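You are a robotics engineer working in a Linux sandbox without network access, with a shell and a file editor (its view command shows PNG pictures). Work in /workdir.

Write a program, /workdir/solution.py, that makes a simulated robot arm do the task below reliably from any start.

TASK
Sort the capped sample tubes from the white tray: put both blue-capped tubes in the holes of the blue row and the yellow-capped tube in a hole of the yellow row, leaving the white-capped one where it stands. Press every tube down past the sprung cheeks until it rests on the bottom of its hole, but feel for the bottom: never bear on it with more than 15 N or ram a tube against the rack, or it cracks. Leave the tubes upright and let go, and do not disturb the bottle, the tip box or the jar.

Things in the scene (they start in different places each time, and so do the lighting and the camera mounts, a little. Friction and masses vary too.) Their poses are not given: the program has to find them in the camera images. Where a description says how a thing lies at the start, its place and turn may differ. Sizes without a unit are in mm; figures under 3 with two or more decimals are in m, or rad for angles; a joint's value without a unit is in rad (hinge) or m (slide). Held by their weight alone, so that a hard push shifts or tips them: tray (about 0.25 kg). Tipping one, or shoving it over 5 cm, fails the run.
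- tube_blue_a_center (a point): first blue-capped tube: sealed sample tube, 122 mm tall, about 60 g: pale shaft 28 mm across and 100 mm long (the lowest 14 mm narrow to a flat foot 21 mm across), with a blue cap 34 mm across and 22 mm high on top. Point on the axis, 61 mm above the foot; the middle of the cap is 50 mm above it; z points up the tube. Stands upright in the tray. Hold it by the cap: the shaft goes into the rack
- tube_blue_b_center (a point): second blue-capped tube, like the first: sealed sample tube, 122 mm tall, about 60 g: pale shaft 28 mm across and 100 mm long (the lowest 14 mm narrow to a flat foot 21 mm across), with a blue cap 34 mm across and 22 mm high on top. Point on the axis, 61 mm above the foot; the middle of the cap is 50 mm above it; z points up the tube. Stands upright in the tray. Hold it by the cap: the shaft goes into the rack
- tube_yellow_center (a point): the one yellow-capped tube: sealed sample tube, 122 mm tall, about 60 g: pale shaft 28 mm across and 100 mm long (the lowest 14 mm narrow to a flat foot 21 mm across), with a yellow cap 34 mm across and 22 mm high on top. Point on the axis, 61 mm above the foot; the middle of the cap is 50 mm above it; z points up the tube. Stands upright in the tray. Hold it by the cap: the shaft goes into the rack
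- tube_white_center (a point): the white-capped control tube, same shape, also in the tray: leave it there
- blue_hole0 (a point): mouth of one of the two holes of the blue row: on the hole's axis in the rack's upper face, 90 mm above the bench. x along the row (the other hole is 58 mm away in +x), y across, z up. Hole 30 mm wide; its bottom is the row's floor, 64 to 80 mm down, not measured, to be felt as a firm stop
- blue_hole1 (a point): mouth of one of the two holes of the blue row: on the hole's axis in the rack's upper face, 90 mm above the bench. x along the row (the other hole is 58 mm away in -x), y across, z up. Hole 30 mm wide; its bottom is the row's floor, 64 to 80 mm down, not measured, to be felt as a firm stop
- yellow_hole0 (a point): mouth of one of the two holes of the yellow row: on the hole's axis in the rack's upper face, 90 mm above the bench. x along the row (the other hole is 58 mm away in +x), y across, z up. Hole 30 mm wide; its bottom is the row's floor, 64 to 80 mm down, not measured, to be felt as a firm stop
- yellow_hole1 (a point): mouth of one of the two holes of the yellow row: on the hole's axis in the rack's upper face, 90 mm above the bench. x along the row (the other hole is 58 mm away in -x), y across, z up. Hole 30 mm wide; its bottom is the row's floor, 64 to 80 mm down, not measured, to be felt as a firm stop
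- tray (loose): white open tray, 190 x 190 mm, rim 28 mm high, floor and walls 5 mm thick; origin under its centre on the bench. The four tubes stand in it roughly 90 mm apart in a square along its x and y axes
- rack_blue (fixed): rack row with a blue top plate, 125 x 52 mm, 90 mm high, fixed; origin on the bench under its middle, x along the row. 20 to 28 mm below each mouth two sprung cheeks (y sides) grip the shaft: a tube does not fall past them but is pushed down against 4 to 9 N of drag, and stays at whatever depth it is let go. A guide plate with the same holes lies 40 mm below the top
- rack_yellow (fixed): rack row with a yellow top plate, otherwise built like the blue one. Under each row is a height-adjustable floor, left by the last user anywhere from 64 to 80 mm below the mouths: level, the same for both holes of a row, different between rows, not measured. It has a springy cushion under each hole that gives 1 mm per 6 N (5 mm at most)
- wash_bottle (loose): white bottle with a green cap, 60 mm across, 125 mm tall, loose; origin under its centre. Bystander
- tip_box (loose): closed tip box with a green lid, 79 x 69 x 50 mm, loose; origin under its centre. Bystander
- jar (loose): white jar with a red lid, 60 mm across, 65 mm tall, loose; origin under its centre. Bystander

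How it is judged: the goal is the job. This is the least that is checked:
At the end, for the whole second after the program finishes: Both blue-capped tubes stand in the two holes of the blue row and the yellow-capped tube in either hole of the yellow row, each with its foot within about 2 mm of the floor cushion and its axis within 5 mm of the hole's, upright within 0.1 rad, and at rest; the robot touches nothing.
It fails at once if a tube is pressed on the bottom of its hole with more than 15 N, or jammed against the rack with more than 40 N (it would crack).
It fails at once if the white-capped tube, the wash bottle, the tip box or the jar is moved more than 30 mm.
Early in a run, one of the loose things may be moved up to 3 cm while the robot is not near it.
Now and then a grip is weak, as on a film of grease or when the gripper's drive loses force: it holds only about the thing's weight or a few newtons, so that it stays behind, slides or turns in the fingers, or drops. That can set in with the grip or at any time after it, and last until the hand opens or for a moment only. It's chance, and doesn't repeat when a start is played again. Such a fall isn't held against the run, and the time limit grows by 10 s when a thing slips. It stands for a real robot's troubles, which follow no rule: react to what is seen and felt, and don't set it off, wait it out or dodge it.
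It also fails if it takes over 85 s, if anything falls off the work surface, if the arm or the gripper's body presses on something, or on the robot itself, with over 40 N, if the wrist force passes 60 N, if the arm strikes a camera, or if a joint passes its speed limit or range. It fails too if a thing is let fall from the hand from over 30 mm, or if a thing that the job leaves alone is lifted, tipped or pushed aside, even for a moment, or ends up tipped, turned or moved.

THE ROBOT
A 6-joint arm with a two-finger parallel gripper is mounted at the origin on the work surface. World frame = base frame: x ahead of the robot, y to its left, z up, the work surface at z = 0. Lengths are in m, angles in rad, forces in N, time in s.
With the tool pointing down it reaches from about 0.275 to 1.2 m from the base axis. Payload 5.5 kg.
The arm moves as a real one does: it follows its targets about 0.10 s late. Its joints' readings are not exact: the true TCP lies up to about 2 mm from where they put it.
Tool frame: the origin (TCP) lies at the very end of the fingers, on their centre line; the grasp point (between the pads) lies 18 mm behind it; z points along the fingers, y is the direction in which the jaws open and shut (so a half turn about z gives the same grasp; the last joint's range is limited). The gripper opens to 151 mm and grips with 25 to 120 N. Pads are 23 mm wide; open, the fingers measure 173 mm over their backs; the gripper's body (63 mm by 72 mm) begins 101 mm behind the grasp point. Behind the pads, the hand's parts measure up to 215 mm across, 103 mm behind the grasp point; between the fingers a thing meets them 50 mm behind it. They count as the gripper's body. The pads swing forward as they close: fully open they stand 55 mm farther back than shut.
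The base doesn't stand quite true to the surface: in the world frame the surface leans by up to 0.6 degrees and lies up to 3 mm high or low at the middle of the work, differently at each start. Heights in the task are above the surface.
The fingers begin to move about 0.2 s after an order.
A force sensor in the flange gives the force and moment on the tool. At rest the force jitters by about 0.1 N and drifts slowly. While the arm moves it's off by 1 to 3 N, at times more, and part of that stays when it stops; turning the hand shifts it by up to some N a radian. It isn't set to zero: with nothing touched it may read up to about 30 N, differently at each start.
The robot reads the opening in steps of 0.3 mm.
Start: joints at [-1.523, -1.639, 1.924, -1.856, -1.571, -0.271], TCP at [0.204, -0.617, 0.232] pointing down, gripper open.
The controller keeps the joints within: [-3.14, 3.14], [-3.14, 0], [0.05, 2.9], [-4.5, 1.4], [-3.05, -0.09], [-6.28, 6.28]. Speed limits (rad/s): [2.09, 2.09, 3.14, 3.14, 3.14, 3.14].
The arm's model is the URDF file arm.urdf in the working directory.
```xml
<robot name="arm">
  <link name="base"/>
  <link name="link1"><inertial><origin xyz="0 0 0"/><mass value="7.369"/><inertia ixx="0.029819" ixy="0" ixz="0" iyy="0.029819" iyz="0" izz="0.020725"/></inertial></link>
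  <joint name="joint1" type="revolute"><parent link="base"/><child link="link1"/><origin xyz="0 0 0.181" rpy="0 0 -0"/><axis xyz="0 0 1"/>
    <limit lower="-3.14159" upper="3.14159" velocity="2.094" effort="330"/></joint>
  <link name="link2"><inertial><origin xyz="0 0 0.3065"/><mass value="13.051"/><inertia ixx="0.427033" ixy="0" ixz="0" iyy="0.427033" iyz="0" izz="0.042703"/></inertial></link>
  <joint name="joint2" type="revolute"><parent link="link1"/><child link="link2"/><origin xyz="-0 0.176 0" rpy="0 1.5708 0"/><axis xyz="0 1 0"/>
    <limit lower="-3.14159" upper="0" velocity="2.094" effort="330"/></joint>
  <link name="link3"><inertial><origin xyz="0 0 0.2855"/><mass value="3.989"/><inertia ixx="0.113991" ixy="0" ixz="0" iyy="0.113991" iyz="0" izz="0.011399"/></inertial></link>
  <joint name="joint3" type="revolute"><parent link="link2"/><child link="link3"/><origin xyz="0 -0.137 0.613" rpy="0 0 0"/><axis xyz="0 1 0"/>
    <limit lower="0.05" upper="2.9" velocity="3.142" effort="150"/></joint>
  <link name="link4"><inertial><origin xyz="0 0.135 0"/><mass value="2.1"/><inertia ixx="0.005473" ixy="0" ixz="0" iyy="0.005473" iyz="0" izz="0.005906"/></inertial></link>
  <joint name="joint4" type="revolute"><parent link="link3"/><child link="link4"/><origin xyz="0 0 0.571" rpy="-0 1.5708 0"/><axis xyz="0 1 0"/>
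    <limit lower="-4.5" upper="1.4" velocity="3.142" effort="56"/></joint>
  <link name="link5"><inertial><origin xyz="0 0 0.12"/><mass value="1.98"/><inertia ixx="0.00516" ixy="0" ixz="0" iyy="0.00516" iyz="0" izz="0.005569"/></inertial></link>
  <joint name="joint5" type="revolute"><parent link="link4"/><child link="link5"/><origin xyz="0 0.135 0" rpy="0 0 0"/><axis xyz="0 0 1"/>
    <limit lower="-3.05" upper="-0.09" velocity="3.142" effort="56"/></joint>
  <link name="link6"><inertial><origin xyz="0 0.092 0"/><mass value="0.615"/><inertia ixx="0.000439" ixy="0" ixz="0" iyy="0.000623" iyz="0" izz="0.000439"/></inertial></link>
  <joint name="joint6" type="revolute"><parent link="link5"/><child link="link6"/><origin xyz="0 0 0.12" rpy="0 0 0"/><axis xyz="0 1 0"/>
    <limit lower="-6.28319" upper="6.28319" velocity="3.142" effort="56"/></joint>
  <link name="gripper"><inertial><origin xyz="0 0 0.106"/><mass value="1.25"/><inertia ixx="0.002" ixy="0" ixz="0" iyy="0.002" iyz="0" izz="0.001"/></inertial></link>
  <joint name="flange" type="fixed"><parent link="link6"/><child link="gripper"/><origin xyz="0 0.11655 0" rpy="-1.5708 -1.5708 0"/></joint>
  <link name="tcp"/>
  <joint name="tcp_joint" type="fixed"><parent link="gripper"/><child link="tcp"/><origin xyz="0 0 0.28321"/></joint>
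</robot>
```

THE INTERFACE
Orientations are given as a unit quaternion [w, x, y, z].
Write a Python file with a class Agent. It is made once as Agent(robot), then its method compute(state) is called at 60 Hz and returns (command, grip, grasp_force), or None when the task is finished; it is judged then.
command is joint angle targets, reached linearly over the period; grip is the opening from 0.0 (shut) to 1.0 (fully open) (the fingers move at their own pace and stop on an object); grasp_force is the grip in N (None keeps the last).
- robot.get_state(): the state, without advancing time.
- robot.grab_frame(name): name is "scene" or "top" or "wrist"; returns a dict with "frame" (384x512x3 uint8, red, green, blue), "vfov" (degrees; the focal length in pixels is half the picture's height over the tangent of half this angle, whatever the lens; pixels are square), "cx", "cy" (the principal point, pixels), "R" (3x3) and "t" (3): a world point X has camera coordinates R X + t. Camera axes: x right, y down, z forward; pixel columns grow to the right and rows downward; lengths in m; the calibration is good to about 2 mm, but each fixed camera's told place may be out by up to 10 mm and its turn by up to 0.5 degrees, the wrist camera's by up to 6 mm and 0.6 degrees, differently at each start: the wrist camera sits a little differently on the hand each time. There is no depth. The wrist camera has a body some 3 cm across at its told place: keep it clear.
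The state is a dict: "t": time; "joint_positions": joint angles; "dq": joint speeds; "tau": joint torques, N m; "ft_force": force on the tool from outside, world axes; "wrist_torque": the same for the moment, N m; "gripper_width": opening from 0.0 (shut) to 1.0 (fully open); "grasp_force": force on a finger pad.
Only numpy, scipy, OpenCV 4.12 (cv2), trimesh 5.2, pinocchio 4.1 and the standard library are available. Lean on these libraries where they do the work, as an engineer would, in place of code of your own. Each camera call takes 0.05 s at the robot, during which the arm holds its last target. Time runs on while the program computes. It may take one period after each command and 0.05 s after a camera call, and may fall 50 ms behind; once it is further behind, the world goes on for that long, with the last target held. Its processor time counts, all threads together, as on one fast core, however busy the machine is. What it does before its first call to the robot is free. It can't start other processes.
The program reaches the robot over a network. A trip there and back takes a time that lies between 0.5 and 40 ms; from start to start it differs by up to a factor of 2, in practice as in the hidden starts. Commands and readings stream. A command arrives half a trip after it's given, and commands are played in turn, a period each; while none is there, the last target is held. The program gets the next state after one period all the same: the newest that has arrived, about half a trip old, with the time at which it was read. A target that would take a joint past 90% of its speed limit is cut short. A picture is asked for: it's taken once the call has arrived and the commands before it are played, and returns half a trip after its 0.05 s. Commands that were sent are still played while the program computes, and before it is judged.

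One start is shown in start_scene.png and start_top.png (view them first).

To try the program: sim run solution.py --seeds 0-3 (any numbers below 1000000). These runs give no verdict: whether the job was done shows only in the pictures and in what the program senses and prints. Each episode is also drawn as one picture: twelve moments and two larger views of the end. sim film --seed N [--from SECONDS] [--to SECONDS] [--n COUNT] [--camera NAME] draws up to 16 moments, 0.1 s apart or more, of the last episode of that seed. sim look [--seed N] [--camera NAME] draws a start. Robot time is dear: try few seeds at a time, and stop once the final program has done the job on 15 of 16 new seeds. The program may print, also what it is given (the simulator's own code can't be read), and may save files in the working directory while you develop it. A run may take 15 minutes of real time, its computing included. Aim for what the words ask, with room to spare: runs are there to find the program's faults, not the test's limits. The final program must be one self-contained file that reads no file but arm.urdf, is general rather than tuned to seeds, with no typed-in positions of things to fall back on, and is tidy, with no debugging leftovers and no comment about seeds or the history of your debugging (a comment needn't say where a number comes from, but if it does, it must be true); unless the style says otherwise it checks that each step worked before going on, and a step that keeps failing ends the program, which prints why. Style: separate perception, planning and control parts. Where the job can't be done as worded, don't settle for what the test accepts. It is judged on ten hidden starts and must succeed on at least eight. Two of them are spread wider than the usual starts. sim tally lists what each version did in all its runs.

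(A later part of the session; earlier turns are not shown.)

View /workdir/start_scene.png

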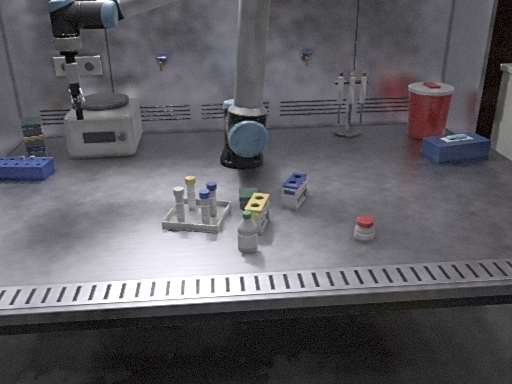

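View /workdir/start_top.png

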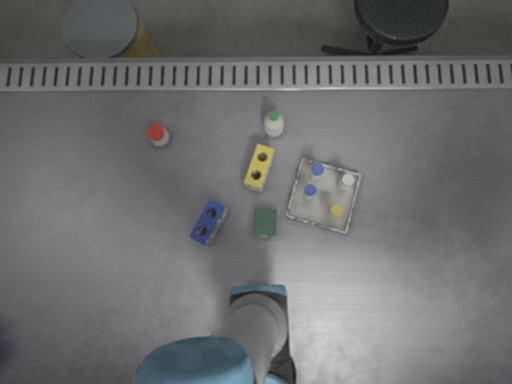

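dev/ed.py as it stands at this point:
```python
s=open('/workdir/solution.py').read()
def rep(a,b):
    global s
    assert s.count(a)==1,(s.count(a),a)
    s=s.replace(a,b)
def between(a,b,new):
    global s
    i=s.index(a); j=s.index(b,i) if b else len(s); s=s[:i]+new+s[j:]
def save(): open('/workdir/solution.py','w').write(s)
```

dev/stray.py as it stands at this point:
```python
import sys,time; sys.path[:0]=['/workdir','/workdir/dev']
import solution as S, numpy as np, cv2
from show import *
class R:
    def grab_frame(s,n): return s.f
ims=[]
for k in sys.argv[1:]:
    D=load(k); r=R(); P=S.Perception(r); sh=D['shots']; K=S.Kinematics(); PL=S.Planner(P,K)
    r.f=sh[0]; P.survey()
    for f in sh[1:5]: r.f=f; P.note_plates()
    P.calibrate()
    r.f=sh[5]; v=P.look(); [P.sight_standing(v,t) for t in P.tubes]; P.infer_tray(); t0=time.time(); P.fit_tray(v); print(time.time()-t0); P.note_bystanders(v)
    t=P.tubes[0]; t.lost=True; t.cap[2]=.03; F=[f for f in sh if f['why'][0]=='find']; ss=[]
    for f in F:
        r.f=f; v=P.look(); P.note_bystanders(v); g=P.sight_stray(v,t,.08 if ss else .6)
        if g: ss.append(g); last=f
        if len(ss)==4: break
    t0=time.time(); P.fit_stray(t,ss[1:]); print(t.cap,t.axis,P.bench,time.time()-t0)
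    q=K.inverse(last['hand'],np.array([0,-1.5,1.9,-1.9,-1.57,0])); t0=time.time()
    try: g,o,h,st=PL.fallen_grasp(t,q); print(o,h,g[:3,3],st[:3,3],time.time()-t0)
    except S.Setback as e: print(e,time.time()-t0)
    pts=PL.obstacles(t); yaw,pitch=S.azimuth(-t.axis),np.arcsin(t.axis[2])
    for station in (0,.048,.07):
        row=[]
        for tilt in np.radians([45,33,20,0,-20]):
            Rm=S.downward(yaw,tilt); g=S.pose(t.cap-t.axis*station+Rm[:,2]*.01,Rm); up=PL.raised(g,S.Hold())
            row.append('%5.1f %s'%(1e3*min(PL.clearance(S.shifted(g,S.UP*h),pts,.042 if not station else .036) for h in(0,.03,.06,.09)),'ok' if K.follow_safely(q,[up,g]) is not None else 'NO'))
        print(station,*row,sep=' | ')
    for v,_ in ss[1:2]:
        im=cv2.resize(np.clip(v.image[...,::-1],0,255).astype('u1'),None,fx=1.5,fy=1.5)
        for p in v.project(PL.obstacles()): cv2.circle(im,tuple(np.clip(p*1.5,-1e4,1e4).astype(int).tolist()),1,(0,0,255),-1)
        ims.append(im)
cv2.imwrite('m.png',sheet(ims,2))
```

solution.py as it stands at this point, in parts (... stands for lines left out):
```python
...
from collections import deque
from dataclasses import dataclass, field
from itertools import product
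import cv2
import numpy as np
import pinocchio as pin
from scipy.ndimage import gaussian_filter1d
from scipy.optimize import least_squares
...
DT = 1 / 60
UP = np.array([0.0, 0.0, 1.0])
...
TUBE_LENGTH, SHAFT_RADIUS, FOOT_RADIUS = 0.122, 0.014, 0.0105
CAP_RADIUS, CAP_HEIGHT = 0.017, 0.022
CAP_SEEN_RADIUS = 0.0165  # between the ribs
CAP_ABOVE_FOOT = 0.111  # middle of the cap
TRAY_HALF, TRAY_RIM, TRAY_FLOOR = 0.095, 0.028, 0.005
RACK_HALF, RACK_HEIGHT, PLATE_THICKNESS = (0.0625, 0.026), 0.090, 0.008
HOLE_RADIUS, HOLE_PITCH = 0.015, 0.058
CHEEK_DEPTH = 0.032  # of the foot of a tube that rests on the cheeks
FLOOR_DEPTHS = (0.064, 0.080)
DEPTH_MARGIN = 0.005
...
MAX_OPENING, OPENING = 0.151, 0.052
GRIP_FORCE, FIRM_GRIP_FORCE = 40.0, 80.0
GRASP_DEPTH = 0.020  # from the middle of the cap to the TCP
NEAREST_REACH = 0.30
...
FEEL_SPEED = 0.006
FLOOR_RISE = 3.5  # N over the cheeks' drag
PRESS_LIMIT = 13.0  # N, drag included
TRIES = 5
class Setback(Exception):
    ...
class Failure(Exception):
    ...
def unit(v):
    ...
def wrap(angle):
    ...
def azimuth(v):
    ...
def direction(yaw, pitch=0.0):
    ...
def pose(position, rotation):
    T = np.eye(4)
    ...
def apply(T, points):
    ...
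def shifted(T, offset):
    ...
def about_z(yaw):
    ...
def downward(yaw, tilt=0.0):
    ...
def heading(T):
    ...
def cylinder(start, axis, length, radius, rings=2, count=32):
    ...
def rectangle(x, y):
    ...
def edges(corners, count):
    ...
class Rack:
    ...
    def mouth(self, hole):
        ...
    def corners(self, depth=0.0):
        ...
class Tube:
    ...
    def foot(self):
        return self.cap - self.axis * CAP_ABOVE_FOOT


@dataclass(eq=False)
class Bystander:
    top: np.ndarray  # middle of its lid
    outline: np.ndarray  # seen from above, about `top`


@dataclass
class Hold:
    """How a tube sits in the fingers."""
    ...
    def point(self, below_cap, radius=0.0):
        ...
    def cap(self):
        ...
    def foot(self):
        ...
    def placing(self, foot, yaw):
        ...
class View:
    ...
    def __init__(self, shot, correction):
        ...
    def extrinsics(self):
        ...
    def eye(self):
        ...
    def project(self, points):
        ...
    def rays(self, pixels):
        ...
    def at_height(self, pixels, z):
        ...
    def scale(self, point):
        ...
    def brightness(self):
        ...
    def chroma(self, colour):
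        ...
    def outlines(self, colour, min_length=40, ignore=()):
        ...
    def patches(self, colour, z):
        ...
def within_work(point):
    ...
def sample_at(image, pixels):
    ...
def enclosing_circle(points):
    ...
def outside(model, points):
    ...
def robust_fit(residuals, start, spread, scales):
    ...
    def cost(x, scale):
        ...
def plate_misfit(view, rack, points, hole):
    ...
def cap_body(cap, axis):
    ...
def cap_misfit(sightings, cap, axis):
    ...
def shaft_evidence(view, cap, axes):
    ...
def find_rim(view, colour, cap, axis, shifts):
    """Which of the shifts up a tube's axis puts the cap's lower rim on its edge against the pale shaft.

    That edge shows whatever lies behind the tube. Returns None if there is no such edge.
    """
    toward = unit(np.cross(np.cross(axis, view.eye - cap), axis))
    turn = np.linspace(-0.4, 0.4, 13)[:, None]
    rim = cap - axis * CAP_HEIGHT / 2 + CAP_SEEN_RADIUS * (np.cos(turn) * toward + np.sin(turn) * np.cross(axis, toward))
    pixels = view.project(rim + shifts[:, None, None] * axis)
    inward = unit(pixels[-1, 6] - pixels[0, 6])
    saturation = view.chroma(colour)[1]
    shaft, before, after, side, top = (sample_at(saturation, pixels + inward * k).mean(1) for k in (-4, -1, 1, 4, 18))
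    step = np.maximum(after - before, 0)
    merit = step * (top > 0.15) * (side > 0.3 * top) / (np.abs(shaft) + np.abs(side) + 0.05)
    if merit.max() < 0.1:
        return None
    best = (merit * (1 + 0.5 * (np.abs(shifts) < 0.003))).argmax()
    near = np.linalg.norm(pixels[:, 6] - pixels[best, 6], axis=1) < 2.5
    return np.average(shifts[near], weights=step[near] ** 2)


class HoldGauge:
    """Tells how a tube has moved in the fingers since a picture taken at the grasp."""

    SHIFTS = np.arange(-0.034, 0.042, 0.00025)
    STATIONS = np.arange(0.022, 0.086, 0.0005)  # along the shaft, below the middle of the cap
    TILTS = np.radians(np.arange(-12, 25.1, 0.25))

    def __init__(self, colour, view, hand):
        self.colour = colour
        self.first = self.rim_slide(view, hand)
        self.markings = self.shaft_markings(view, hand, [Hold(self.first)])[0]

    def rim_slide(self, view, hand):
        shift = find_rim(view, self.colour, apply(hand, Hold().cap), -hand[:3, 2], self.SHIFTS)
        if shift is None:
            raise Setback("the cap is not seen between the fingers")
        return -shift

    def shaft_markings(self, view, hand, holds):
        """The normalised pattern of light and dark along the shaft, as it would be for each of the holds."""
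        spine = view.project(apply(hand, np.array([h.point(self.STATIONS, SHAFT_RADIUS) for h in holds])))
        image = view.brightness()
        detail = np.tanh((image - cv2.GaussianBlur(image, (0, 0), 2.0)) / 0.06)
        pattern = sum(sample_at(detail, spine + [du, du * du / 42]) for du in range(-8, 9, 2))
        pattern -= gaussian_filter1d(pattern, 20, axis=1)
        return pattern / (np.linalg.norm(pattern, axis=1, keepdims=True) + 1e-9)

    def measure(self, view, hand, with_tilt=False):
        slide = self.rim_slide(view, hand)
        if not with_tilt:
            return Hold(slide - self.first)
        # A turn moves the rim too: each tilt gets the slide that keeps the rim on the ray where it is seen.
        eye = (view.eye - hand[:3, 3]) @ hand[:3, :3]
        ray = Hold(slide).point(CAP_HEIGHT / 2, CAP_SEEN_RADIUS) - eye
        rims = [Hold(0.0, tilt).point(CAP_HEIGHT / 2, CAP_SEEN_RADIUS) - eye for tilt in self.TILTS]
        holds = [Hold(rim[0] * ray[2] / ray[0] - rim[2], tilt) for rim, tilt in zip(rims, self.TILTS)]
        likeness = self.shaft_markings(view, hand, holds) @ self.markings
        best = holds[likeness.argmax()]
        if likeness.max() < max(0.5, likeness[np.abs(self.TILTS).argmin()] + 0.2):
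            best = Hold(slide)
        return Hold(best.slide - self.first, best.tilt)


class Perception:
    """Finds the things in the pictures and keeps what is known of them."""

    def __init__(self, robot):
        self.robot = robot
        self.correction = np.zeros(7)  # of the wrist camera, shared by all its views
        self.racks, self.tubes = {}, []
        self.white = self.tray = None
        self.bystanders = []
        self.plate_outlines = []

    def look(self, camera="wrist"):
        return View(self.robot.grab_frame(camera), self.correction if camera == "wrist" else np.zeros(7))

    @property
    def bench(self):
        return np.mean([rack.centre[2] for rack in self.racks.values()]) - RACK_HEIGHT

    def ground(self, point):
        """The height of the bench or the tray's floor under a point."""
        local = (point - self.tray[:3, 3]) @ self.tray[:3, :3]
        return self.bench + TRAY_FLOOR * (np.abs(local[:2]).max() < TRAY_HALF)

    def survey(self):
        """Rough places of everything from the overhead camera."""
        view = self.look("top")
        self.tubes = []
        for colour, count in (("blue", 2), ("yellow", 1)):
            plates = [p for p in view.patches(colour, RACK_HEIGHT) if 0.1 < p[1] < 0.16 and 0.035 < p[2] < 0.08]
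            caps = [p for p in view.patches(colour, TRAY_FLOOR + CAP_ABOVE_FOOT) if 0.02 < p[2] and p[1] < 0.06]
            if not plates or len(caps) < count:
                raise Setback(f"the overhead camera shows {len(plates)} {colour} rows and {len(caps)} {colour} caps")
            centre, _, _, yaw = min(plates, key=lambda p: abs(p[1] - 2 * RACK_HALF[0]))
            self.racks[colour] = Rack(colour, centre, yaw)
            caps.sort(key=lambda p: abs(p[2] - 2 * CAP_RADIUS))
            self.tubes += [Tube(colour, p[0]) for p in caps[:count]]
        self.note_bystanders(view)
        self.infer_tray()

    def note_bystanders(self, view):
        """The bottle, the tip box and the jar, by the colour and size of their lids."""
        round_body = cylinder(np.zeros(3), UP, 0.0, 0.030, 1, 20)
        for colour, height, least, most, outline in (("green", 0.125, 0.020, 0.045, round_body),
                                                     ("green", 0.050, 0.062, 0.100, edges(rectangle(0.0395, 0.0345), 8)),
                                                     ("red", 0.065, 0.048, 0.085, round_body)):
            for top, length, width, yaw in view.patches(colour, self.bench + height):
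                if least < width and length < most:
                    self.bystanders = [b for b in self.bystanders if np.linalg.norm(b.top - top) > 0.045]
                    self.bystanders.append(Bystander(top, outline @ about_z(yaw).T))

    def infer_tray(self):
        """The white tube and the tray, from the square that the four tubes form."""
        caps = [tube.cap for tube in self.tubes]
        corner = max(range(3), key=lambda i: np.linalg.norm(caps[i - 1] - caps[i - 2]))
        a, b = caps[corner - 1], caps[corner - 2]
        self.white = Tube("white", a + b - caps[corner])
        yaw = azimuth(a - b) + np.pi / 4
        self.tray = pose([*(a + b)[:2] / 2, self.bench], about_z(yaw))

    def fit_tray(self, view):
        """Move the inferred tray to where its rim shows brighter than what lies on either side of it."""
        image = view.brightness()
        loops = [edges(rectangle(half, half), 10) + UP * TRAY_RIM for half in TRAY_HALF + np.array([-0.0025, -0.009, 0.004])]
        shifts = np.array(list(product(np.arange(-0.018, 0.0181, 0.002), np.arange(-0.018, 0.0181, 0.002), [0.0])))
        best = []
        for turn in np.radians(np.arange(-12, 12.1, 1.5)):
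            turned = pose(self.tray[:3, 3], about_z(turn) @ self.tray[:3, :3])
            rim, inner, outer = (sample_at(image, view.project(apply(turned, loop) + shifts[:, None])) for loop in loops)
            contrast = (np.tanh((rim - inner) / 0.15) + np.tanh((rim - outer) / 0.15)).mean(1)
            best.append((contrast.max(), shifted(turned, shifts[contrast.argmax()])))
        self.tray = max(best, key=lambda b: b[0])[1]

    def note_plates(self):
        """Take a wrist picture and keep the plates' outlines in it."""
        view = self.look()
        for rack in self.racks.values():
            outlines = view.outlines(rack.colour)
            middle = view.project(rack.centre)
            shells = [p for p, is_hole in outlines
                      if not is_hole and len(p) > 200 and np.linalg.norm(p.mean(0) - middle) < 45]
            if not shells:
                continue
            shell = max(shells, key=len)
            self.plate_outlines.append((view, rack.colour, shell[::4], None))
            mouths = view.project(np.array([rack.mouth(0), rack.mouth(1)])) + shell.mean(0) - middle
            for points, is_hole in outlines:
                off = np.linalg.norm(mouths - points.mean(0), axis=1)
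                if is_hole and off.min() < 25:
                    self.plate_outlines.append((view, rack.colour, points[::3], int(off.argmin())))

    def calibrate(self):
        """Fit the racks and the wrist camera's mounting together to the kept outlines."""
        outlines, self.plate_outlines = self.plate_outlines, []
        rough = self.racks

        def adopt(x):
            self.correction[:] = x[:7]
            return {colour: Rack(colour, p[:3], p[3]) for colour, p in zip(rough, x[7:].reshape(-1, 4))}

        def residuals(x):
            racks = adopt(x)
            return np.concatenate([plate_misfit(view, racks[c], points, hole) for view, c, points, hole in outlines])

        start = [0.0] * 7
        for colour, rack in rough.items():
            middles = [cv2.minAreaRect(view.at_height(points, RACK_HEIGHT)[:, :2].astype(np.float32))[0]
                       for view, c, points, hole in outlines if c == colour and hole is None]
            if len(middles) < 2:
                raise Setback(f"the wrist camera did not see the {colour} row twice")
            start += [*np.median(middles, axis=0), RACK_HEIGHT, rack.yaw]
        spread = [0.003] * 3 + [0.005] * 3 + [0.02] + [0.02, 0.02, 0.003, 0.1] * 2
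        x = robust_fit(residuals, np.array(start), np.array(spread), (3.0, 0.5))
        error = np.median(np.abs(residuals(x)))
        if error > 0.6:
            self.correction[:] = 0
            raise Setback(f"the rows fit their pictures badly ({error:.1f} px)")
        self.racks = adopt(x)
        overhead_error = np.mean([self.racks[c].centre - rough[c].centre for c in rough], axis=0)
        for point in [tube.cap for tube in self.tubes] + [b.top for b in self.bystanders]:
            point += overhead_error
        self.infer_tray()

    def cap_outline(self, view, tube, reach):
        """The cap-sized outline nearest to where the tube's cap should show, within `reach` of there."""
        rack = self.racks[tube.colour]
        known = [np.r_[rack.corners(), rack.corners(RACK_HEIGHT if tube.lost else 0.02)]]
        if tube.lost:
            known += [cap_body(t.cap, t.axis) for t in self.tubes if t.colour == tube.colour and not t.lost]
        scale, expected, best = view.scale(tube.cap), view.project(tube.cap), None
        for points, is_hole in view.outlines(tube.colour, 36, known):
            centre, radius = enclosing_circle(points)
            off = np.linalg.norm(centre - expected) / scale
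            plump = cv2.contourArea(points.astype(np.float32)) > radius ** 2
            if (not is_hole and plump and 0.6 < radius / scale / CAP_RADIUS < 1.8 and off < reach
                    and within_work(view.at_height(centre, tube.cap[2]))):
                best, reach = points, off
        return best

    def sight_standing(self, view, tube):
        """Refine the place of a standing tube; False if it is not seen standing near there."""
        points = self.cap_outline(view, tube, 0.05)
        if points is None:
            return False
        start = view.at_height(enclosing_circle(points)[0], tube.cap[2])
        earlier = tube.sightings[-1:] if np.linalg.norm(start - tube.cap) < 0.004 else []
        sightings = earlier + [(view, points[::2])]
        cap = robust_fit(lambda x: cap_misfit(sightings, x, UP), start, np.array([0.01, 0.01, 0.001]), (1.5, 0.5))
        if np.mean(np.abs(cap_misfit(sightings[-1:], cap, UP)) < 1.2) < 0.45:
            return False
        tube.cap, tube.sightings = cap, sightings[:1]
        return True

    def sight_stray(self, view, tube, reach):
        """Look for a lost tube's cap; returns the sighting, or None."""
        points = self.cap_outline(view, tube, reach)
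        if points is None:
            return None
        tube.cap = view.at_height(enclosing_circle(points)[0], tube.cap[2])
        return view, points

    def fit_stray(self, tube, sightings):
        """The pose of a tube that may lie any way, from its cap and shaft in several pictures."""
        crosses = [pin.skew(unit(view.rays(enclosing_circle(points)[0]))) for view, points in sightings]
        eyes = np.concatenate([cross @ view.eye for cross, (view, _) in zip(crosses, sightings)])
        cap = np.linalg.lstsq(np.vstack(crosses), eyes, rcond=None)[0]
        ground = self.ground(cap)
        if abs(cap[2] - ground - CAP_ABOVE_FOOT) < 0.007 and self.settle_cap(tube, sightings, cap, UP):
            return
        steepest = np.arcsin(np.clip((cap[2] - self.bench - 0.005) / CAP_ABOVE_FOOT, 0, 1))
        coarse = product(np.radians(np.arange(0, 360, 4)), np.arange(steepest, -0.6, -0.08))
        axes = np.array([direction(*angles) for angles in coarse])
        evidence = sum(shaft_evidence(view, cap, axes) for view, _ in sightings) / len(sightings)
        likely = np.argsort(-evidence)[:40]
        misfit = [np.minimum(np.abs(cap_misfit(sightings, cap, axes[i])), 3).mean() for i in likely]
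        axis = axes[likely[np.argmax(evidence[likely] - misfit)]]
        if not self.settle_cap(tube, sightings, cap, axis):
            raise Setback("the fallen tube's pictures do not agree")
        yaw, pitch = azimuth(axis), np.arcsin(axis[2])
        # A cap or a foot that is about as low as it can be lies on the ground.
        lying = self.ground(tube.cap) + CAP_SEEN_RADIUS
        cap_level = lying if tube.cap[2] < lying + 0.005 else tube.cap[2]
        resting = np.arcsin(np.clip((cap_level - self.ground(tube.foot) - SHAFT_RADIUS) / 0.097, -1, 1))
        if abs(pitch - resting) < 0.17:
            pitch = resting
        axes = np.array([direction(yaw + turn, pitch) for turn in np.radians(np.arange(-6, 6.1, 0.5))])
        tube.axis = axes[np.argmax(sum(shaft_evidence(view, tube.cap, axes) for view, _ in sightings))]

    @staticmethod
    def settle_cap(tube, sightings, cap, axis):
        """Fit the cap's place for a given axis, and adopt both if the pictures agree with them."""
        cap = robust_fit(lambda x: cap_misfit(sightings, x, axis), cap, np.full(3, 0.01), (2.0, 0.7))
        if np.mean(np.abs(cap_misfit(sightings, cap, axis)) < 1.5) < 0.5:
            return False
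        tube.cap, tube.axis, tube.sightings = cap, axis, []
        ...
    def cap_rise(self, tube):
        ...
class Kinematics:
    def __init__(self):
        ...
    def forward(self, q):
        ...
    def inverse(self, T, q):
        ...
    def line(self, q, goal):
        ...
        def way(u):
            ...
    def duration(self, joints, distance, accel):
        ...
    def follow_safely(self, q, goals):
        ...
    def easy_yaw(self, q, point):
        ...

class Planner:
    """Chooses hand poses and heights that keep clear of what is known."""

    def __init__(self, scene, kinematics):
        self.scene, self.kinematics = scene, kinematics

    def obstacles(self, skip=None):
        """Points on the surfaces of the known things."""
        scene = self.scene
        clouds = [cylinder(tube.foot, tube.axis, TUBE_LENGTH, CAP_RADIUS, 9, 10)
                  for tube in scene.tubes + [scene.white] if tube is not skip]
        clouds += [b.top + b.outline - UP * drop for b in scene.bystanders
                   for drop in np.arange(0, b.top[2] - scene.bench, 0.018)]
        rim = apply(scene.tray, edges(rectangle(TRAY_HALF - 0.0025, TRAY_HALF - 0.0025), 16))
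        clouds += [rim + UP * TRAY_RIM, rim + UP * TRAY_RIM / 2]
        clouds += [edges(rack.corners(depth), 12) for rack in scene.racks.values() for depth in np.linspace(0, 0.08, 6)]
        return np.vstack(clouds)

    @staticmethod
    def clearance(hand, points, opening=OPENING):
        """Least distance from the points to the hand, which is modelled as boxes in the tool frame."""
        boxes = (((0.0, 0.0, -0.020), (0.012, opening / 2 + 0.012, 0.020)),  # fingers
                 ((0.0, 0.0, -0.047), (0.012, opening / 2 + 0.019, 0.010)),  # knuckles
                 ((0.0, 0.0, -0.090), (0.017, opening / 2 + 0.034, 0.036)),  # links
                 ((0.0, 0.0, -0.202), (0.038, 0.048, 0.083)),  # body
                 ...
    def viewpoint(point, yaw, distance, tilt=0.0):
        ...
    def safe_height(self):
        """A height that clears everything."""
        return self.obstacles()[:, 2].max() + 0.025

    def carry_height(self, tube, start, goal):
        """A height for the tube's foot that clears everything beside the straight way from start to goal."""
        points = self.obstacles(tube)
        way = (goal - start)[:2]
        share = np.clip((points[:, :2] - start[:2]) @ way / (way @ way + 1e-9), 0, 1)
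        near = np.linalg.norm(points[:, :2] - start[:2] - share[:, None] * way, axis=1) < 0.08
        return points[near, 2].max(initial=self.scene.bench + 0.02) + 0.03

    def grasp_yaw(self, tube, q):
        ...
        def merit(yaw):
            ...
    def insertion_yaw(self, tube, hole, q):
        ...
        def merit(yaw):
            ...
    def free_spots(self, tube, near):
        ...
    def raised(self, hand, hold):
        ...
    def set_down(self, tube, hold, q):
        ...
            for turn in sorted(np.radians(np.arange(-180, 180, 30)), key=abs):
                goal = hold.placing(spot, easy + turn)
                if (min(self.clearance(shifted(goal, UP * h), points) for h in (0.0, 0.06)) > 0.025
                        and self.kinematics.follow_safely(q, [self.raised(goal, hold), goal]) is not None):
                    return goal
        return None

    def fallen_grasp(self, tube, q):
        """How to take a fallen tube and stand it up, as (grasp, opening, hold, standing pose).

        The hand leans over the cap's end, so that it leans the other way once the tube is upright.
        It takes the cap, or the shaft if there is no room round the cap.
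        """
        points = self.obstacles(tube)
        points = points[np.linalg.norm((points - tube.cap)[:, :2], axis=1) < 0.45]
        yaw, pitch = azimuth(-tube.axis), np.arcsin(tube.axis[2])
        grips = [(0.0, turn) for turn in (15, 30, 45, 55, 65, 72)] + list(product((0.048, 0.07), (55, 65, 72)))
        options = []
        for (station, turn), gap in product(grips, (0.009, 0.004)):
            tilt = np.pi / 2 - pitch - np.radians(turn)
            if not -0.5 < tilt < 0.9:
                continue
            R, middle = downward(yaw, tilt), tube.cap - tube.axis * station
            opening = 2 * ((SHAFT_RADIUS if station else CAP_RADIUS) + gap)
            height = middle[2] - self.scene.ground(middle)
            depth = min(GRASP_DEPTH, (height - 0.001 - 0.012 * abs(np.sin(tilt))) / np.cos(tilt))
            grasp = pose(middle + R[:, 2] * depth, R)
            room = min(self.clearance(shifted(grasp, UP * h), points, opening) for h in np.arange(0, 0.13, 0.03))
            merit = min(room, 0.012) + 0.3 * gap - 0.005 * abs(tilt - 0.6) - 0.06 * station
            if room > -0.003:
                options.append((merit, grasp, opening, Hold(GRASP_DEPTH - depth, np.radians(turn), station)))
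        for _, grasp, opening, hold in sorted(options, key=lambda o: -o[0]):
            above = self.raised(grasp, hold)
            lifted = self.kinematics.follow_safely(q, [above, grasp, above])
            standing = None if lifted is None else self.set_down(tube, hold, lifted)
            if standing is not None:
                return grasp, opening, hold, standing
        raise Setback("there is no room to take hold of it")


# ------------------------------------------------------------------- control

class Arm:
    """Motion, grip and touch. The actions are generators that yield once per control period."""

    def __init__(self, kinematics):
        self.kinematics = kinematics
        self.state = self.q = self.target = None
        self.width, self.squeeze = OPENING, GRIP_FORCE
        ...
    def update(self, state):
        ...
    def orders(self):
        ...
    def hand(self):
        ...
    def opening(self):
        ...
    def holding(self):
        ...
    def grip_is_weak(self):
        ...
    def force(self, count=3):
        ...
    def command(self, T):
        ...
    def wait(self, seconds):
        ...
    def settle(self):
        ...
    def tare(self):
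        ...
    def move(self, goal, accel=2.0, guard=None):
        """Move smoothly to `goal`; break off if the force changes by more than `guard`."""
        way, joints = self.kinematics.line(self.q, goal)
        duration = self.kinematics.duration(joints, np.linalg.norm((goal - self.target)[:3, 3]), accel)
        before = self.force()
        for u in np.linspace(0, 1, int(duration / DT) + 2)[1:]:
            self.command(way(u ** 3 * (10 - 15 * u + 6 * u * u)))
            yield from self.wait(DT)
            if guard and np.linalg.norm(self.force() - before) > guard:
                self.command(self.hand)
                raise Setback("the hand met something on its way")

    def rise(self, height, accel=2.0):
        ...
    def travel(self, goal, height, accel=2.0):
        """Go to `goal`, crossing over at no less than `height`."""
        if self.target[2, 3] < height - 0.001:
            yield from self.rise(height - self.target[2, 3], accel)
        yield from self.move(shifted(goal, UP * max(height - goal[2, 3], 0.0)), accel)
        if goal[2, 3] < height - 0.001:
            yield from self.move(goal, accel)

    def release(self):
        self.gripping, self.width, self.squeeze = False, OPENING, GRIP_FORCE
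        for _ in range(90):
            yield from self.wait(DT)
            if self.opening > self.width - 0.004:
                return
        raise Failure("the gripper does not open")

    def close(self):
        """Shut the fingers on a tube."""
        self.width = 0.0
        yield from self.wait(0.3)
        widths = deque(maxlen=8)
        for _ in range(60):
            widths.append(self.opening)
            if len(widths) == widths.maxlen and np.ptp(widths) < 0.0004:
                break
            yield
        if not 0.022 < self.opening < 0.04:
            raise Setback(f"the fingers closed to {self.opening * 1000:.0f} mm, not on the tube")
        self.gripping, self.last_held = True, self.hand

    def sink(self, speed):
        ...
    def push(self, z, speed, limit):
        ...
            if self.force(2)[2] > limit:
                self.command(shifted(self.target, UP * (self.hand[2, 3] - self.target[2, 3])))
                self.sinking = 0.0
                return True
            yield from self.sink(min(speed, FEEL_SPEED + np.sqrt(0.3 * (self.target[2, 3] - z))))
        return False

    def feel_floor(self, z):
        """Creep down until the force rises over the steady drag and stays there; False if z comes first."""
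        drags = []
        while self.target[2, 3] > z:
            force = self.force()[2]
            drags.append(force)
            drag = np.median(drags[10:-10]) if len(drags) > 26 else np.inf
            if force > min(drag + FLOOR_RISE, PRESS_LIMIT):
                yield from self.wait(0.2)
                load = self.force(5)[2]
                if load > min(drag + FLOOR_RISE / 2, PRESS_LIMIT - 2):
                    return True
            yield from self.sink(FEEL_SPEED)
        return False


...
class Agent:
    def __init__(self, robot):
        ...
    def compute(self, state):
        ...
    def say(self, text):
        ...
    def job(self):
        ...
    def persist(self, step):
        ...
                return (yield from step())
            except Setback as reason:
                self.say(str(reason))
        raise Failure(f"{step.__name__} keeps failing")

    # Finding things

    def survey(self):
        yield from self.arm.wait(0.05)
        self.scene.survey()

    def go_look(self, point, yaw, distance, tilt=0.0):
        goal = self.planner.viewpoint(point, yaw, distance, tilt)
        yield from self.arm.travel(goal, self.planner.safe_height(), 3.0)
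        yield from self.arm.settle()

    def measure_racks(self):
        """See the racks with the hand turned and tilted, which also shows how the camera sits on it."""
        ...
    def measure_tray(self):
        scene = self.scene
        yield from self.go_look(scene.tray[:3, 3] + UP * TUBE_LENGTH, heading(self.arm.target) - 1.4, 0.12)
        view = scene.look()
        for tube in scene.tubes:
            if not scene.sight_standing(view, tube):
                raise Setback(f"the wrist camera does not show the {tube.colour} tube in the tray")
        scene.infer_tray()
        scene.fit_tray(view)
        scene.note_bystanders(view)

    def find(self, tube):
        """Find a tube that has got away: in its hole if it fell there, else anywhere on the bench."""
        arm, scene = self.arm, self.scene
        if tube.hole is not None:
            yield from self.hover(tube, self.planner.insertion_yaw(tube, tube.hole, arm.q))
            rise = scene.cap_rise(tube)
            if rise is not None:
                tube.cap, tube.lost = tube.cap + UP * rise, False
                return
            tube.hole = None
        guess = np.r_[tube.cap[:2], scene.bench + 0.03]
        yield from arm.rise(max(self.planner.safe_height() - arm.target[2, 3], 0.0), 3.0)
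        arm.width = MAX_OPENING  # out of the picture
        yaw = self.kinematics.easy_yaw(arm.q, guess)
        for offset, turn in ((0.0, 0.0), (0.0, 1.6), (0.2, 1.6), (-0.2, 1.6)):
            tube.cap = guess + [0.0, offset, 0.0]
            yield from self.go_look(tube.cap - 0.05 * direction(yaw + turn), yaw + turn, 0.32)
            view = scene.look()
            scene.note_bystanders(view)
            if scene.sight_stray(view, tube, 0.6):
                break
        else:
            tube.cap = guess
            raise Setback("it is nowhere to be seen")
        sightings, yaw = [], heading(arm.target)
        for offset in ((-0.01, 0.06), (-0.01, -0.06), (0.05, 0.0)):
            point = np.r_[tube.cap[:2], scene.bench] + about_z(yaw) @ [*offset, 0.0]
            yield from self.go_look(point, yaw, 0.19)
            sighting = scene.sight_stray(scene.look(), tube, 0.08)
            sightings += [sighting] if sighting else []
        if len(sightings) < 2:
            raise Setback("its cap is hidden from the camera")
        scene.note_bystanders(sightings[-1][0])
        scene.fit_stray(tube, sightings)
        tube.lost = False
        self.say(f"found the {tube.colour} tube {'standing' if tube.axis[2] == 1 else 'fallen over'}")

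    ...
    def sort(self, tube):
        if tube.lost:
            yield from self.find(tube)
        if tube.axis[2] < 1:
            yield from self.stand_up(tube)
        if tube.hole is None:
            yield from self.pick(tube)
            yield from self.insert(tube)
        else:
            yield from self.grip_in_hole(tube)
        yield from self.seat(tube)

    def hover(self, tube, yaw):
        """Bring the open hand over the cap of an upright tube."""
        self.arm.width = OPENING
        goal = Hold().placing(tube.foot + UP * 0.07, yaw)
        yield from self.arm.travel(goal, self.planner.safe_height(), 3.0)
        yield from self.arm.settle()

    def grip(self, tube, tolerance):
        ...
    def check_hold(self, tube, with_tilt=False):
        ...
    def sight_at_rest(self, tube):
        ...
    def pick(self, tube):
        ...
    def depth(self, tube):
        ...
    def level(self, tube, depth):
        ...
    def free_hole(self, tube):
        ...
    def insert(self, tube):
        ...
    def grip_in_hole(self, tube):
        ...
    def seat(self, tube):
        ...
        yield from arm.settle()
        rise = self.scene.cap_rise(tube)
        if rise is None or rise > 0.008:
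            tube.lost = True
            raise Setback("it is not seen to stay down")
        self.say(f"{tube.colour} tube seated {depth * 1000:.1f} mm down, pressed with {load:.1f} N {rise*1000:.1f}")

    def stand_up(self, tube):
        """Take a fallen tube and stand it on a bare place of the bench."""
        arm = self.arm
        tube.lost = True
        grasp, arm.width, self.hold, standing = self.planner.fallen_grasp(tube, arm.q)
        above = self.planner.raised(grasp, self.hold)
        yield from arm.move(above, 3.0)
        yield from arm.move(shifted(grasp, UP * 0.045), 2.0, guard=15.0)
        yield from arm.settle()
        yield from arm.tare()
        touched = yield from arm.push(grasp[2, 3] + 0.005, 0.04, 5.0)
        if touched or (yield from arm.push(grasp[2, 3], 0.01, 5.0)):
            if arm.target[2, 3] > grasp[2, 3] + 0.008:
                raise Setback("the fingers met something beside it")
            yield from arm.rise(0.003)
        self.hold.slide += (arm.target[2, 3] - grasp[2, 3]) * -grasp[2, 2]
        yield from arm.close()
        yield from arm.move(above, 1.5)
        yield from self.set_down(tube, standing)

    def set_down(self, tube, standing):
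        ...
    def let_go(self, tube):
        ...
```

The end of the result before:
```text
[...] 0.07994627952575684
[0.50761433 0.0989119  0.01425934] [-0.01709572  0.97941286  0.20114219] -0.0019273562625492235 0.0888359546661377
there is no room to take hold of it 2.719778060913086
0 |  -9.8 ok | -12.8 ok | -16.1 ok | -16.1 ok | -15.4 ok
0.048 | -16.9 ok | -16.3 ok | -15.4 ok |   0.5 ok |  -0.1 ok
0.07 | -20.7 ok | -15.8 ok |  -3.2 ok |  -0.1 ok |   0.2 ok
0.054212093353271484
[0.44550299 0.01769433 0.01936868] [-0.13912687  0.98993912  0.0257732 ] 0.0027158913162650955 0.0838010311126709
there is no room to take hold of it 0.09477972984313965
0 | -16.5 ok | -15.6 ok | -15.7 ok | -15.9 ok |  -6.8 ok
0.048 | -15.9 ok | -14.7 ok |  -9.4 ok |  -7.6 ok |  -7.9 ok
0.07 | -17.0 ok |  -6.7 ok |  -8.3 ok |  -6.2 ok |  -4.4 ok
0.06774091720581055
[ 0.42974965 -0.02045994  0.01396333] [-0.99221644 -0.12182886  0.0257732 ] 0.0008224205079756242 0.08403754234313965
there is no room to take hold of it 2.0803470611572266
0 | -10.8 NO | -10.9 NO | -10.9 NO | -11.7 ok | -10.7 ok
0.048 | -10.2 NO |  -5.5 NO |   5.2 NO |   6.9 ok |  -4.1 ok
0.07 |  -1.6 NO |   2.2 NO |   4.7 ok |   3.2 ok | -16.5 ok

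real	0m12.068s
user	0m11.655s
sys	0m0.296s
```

```bash
cd /workdir; python - <<'E'
import sys; sys.path.insert(0,'dev')
import ed
from ed import *
# obstacles belong to the scene
i=ed.s.index("    def obstacles(self, skip=None):"); j=ed.s.index("    @staticmethod\n    def clearance")
body=ed.s[i:j]; ed.s=ed.s[:i]+ed.s[j:]
ed.s=ed.s.replace("self.obstacles(","self.scene.obstacles(")
body=body.replace("        scene = self.scene\n","").replace("scene.","self.")
rep("    def survey(self):\n        \"\"\"Rough",body+"    def survey(self):\n        \"\"\"Rough")
rep('''        return self.cap - self.axis * CAP_ABOVE_FOOT
''','''        return self.cap - self.axis * CAP_ABOVE_FOOT

    @property
    def upright(self):
        return self.axis[2] > 0.999

    def gap(self, points):
        """Least distance from the points to the tube's surface."""
        station = np.clip((self.cap - points) @ self.axis, 0, CAP_ABOVE_FOOT - FOOT_RADIUS)
        radius = np.where(station < CAP_HEIGHT / 2, CAP_RADIUS, SHAFT_RADIUS)
        return (np.linalg.norm(points - self.cap + station[:, None] * self.axis, axis=1) - radius).min()
''')
rep('''        if abs(pitch - resting) < 0.17:
            pitch = resting
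''','''        propped = pitch < resting - 0.12 and tube.gap(self.obstacles(tube)) < 0.008
        pitch = pitch if propped else resting
''')
rep("np.arange(steepest, -0.6, -0.08))","np.arange(steepest, -0.7, -0.06))")
rep("'standing' if tube.axis[2] == 1 else","'standing' if tube.upright else")
rep("[:40:4]","[:24:4]")
between("    def fallen_grasp(self, tube, q):","# ------------------------------------------------------------------- control",'''    def way_down_room(self, hand, points, opening):
        """The hand's least clearance on the last part of its way straight down to a pose."""
        room = self.clearance(hand, points, opening)
        if room < 0:
            return room
        return min([room] + [self.clearance(shifted(hand, UP * h), points, opening) for h in (0.03, 0.06, 0.09, 0.12)])

    def fallen_grasps(self, tube, points, least_room):
        """The ways to grip a fallen tube, the best first, as (grasp, opening, hold).

        The hand leans over the cap's end, so that it leans the other way once the tube is upright.
        It takes the cap, or the shaft if there is no room round the cap.
        """
        yaw, pitch = azimuth(-tube.axis), np.arcsin(tube.axis[2])
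        grips = [(0.0, turn) for turn in (15, 30, 45, 55, 65, 72)] + [(0.045, 55), (0.045, 65), (0.065, 60)]
        options = []
        for (station, turn), gap in product(grips, (0.009, 0.004)):
            tilt = np.pi / 2 - pitch - np.radians(turn)
            if not -0.5 < tilt < 0.9:
                continue
            R, middle = downward(yaw, tilt), tube.cap - tube.axis * station
            radius = SHAFT_RADIUS if station else CAP_RADIUS
            height = max(middle[2] - self.scene.ground(middle), radius)
            depth = min(GRASP_DEPTH, (height - 0.001 - 0.012 * abs(np.sin(tilt))) / np.cos(tilt))
            grasp, opening = pose(middle + R[:, 2] * depth, R), 2 * (radius + gap)
            room = self.way_down_room(grasp, points, opening)
            if room > least_room:
                merit = min(room, 0.012) + 0.3 * gap - 0.005 * abs(tilt - 0.6) - 0.06 * station
                options.append((merit, grasp, opening, Hold(GRASP_DEPTH - depth, np.radians(turn), station)))
        return [option[1:] for option in sorted(options, key=lambda o: -o[0])]

    def surroundings(self, tube):
        points = self.scene.obstacles(tube)
        return points[np.linalg.norm((points - tube.cap)[:, :2], axis=1) < 0.35]

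    def reaches(self, q, hand, hold):
        """The joints once the hand has been down to a pose and up again, or None."""
        above = self.raised(hand, hold)
        return self.kinematics.follow_safely(q, [above, hand, above])

    def stand_up(self, tube, q):
        """How to stand a fallen tube up, as (grasp, opening, hold, standing pose), or None."""
        for grasp, opening, hold in self.fallen_grasps(tube, self.surroundings(tube), 0.001):
            lifted = self.reaches(q, grasp, hold)
            standing = None if lifted is None else self.set_down(tube, hold, lifted)
            if standing is not None:
                return grasp, opening, hold, standing
        return None

    def drag(self, tube, q):
        """How to slide a fallen tube along its axis to where it can be gripped, as (touch, shift), or None."""
        points, along = self.surroundings(tube), direction(azimuth(tube.axis))
        least_gap = min(tube.gap(points), 0.0) - 0.004
        ways = []
        for sign in (1, -1):
            for distance in np.arange(0.02, 0.17, 0.02):
                moved = Tube(tube.colour, tube.cap + along * sign * distance, tube.axis)
                if moved.gap(points) < least_gap or not within_work(moved.cap):
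                    break
                grasps = self.fallen_grasps(moved, points, 0.0)
                usable = [g for g in grasps if self.reaches(q, g[0], g[2]) is not None][:1]
                if usable:
                    room = self.way_down_room(usable[0][0], points, usable[0][1])
                    ways.append((min(room, 0.012) - 0.03 * distance, along * sign * distance))
                    if room > 0.012:
                        break
        easy = self.kinematics.easy_yaw(q, tube.cap)
        for _, shift in sorted(ways, key=lambda w: -w[0]):
            touches = [pose(tube.cap - tube.axis * station + UP * (SHAFT_RADIUS if station else CAP_RADIUS), downward(easy + turn))
                       for station, turn in product((0.045, 0.07, 0.0), np.radians([0, 30, -30, 60, -60, 90]))]
            rooms = [min(self.clearance(shifted(touch, shift * u), points, 0.0) for u in np.linspace(0, 1, 7))
                     for touch in touches]
            best = np.argmax(np.minimum(rooms, 0.008))
            if rooms[best] > 0.001:
                return touches[best], shift
        return None


''')
rep('''    def feel_floor(self, z):''','''    def slide(self, shift, speed, load):
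        """Move sideways by `shift` while bearing down with about `load`."""
        count = int(np.linalg.norm(shift) / speed / DT) + 12
        lowest = self.target[2, 3] - 0.005
        for share in np.diff(smooth_step(np.linspace(0, 1, count))):
            force = self.force()
            if np.linalg.norm(force) > 4 * load:
                return
            climb = np.clip(0.0005 * (force[2] - load), -0.003 * (self.target[2, 3] > lowest), 0.006)
            self.command(shifted(self.target, shift * share + UP * climb * DT))
            yield from self.wait(DT)

    def feel_floor(self, z):''')
rep("self.command(way(u ** 3 * (10 - 15 * u + 6 * u * u)))","self.command(way(smooth_step(u)))")
rep('''class Arm:''','''def smooth_step(u):
    """The minimum-jerk way from 0 to 1."""
    return u ** 3 * (10 - 15 * u + 6 * u * u)


class Arm:''')
between("        sightings, yaw = []","        if len(sightings) < 2",'''        yield from self.inspect(tube)

    def inspect(self, tube):
        """Take a close look from three sides at a tube that has got away."""
        arm, scene = self.arm, self.scene
        arm.width = MAX_OPENING
        sightings, yaw = [], heading(arm.target) + (tube.setbacks > 2)
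        for offset in ((0.05, 0.06), (0.05, -0.06), (-0.02, 0.0)):
            point = np.r_[tube.cap[:2], scene.bench] + about_z(yaw) @ [*offset, 0.0]
            yield from self.go_look(point, yaw, 0.19)
            sighting = scene.sight_stray(scene.look(), tube, 0.08)
            sightings += [sighting] if sighting else []
''')
rep("        if tube.axis[2] < 1:\n","        if not tube.upright:\n")
between("    def stand_up(self, tube):\n","        above = self.planner.raised(grasp, self.hold)",'''    def drag_clear(self, tube):
        """Slide a fallen tube out of a tight place with the tips of the shut fingers."""
        arm = self.arm
        plan = self.planner.drag(tube, arm.q)
        if plan is None:
            raise Setback("there is no room to take hold of it")
        touch, shift = plan
        arm.width = 0.0
        yield from arm.move(shifted(touch, UP * (arm.target[2, 3] - touch[2, 3])), 3.0)
        yield from arm.await_opening()
        yield from arm.move(shifted(touch, UP * 0.02), 2.0, guard=15.0)
        yield from arm.settle()
        yield from arm.tare()
        if (yield from arm.push(touch[2, 3] + 0.006, 0.03, 2.0)) or (yield from arm.push(touch[2, 3] - 0.007, 0.008, 2.0)):
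            yield from arm.slide(shift, 0.06, 4.0)
            tube.cap = tube.cap + shift
        yield from arm.rise(self.planner.safe_height() - arm.target[2, 3])
        yield from self.inspect(tube)

    def stand_up(self, tube):
        """Take a fallen tube and stand it on a bare place of the bench."""
        arm = self.arm
        for _ in range(3):
            tube.lost = True
            plan = self.planner.stand_up(tube, arm.q)
            if plan is not None:
                break
            yield from self.drag_clear(tube)
        else:
            raise Setback("it cannot be got out into the open")
        grasp, arm.width, self.hold, standing = plan
''')
rep('''        yield from arm.move(above, 3.0)
''','''        yield from arm.move(above, 3.0)
        yield from arm.await_opening()
''')
between("    def release(self):","    def close(self):",'''    def await_opening(self):
        for _ in range(120):
            yield from self.wait(DT)
            if abs(self.opening - self.width) < 0.004:
                return
        raise Failure("the fingers do not follow their orders")

    def release(self):
        self.gripping, self.width, self.squeeze = False, OPENING, GRIP_FORCE
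        yield from self.await_opening()

''')
rep('''        yield from self.arm.travel(goal, self.planner.safe_height(), 3.0)
        yield from self.arm.settle()

    def grip''','''        yield from self.arm.travel(goal, self.planner.safe_height(), 3.0)
        yield from self.arm.await_opening()
        yield from self.arm.settle()

    def grip''')
save()
E
sed -i 's/PL.obstacles(/P.obstacles(/g; s/try: g,o,h,st=PL.fallen_grasp(t,q); print(o,h,g\[:3,3\],st\[:3,3\],time.time()-t0)/try: a=PL.stand_up(t,q); print(a and a[1:3],time.time()-t0); a=a or PL.drag(t,q); print(a and (a[0][:3,3],a[1]),time.time()-t0)/' dev/stray.py
OMP_NUM_THREADS=1 python dev/stray.py 0051034 0052555 0058581 0054184 9655697 9656240 | grep -v '|'
```

```text
0.05735158920288086
[ 0.5181786  -0.00823423  0.01686643] [-0.91324199  0.40660153  0.0257732 ] 0.0012818683002664977 0.0785834789276123
None 0.01154637336730957
(array([ 0.58210554, -0.03669634,  0.02906231]), array([-0.03654182,  0.01626947,  0.        ])) 0.2522773742675781
0.0625917911529541
[ 0.41716565 -0.01342307  0.01398227] [-0.89071055  0.45383969  0.0257732 ] -0.00043883987403757485 0.10141873359680176
None 0.015184640884399414
(array([ 0.47951539, -0.04519185,  0.02617815]), array([ 0.14256104, -0.07263848, -0.        ])) 0.8934788703918457
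0.07825732231140137
[0.50764578 0.09818999 0.01383455] [-0.0348879   0.99905885  0.0257732 ] -0.0019273562625492235 0.09772849082946777
None 0.012926101684570312
(array([0.50764578, 0.09818999, 0.03083455]), array([-0.00209397,  0.05996345,  0.        ])) 0.45368528366088867
0.07165408134460449
[0.44557433 0.01713586 0.01926526] [-0.13912687  0.98993912  0.0257732 ] 0.0027158913162650955 0.0939786434173584
None 0.014223337173461914
(array([ 0.45183504, -0.0274114 ,  0.03210546]), array([ 0.01113385, -0.07922145, -0.        ])) 0.18988823890686035
0.07647919654846191
[ 0.42945359 -0.02050871  0.01405013] [-0.99221644 -0.12182886  0.0257732 ] 0.0008224205079756242 0.10359072685241699
None 0.029723644256591797
None 0.3881702423095703
0.05345726013183594
[ 0.61065062 -0.17984562  0.01818616] [0.9759717  0.21636772 0.0257732 ] 0.0032492704914718062 0.08182764053344727
(0.052000000000000005, Hold(slide=np.float64(0.008757187220793598), tilt=np.float64(0.9599310885968813), station=0.0)) 0.06462764739990234
(array([ 0.60458869, -0.18118952,  0.00881344]), 0.052000000000000005) 0.06467556953430176
```

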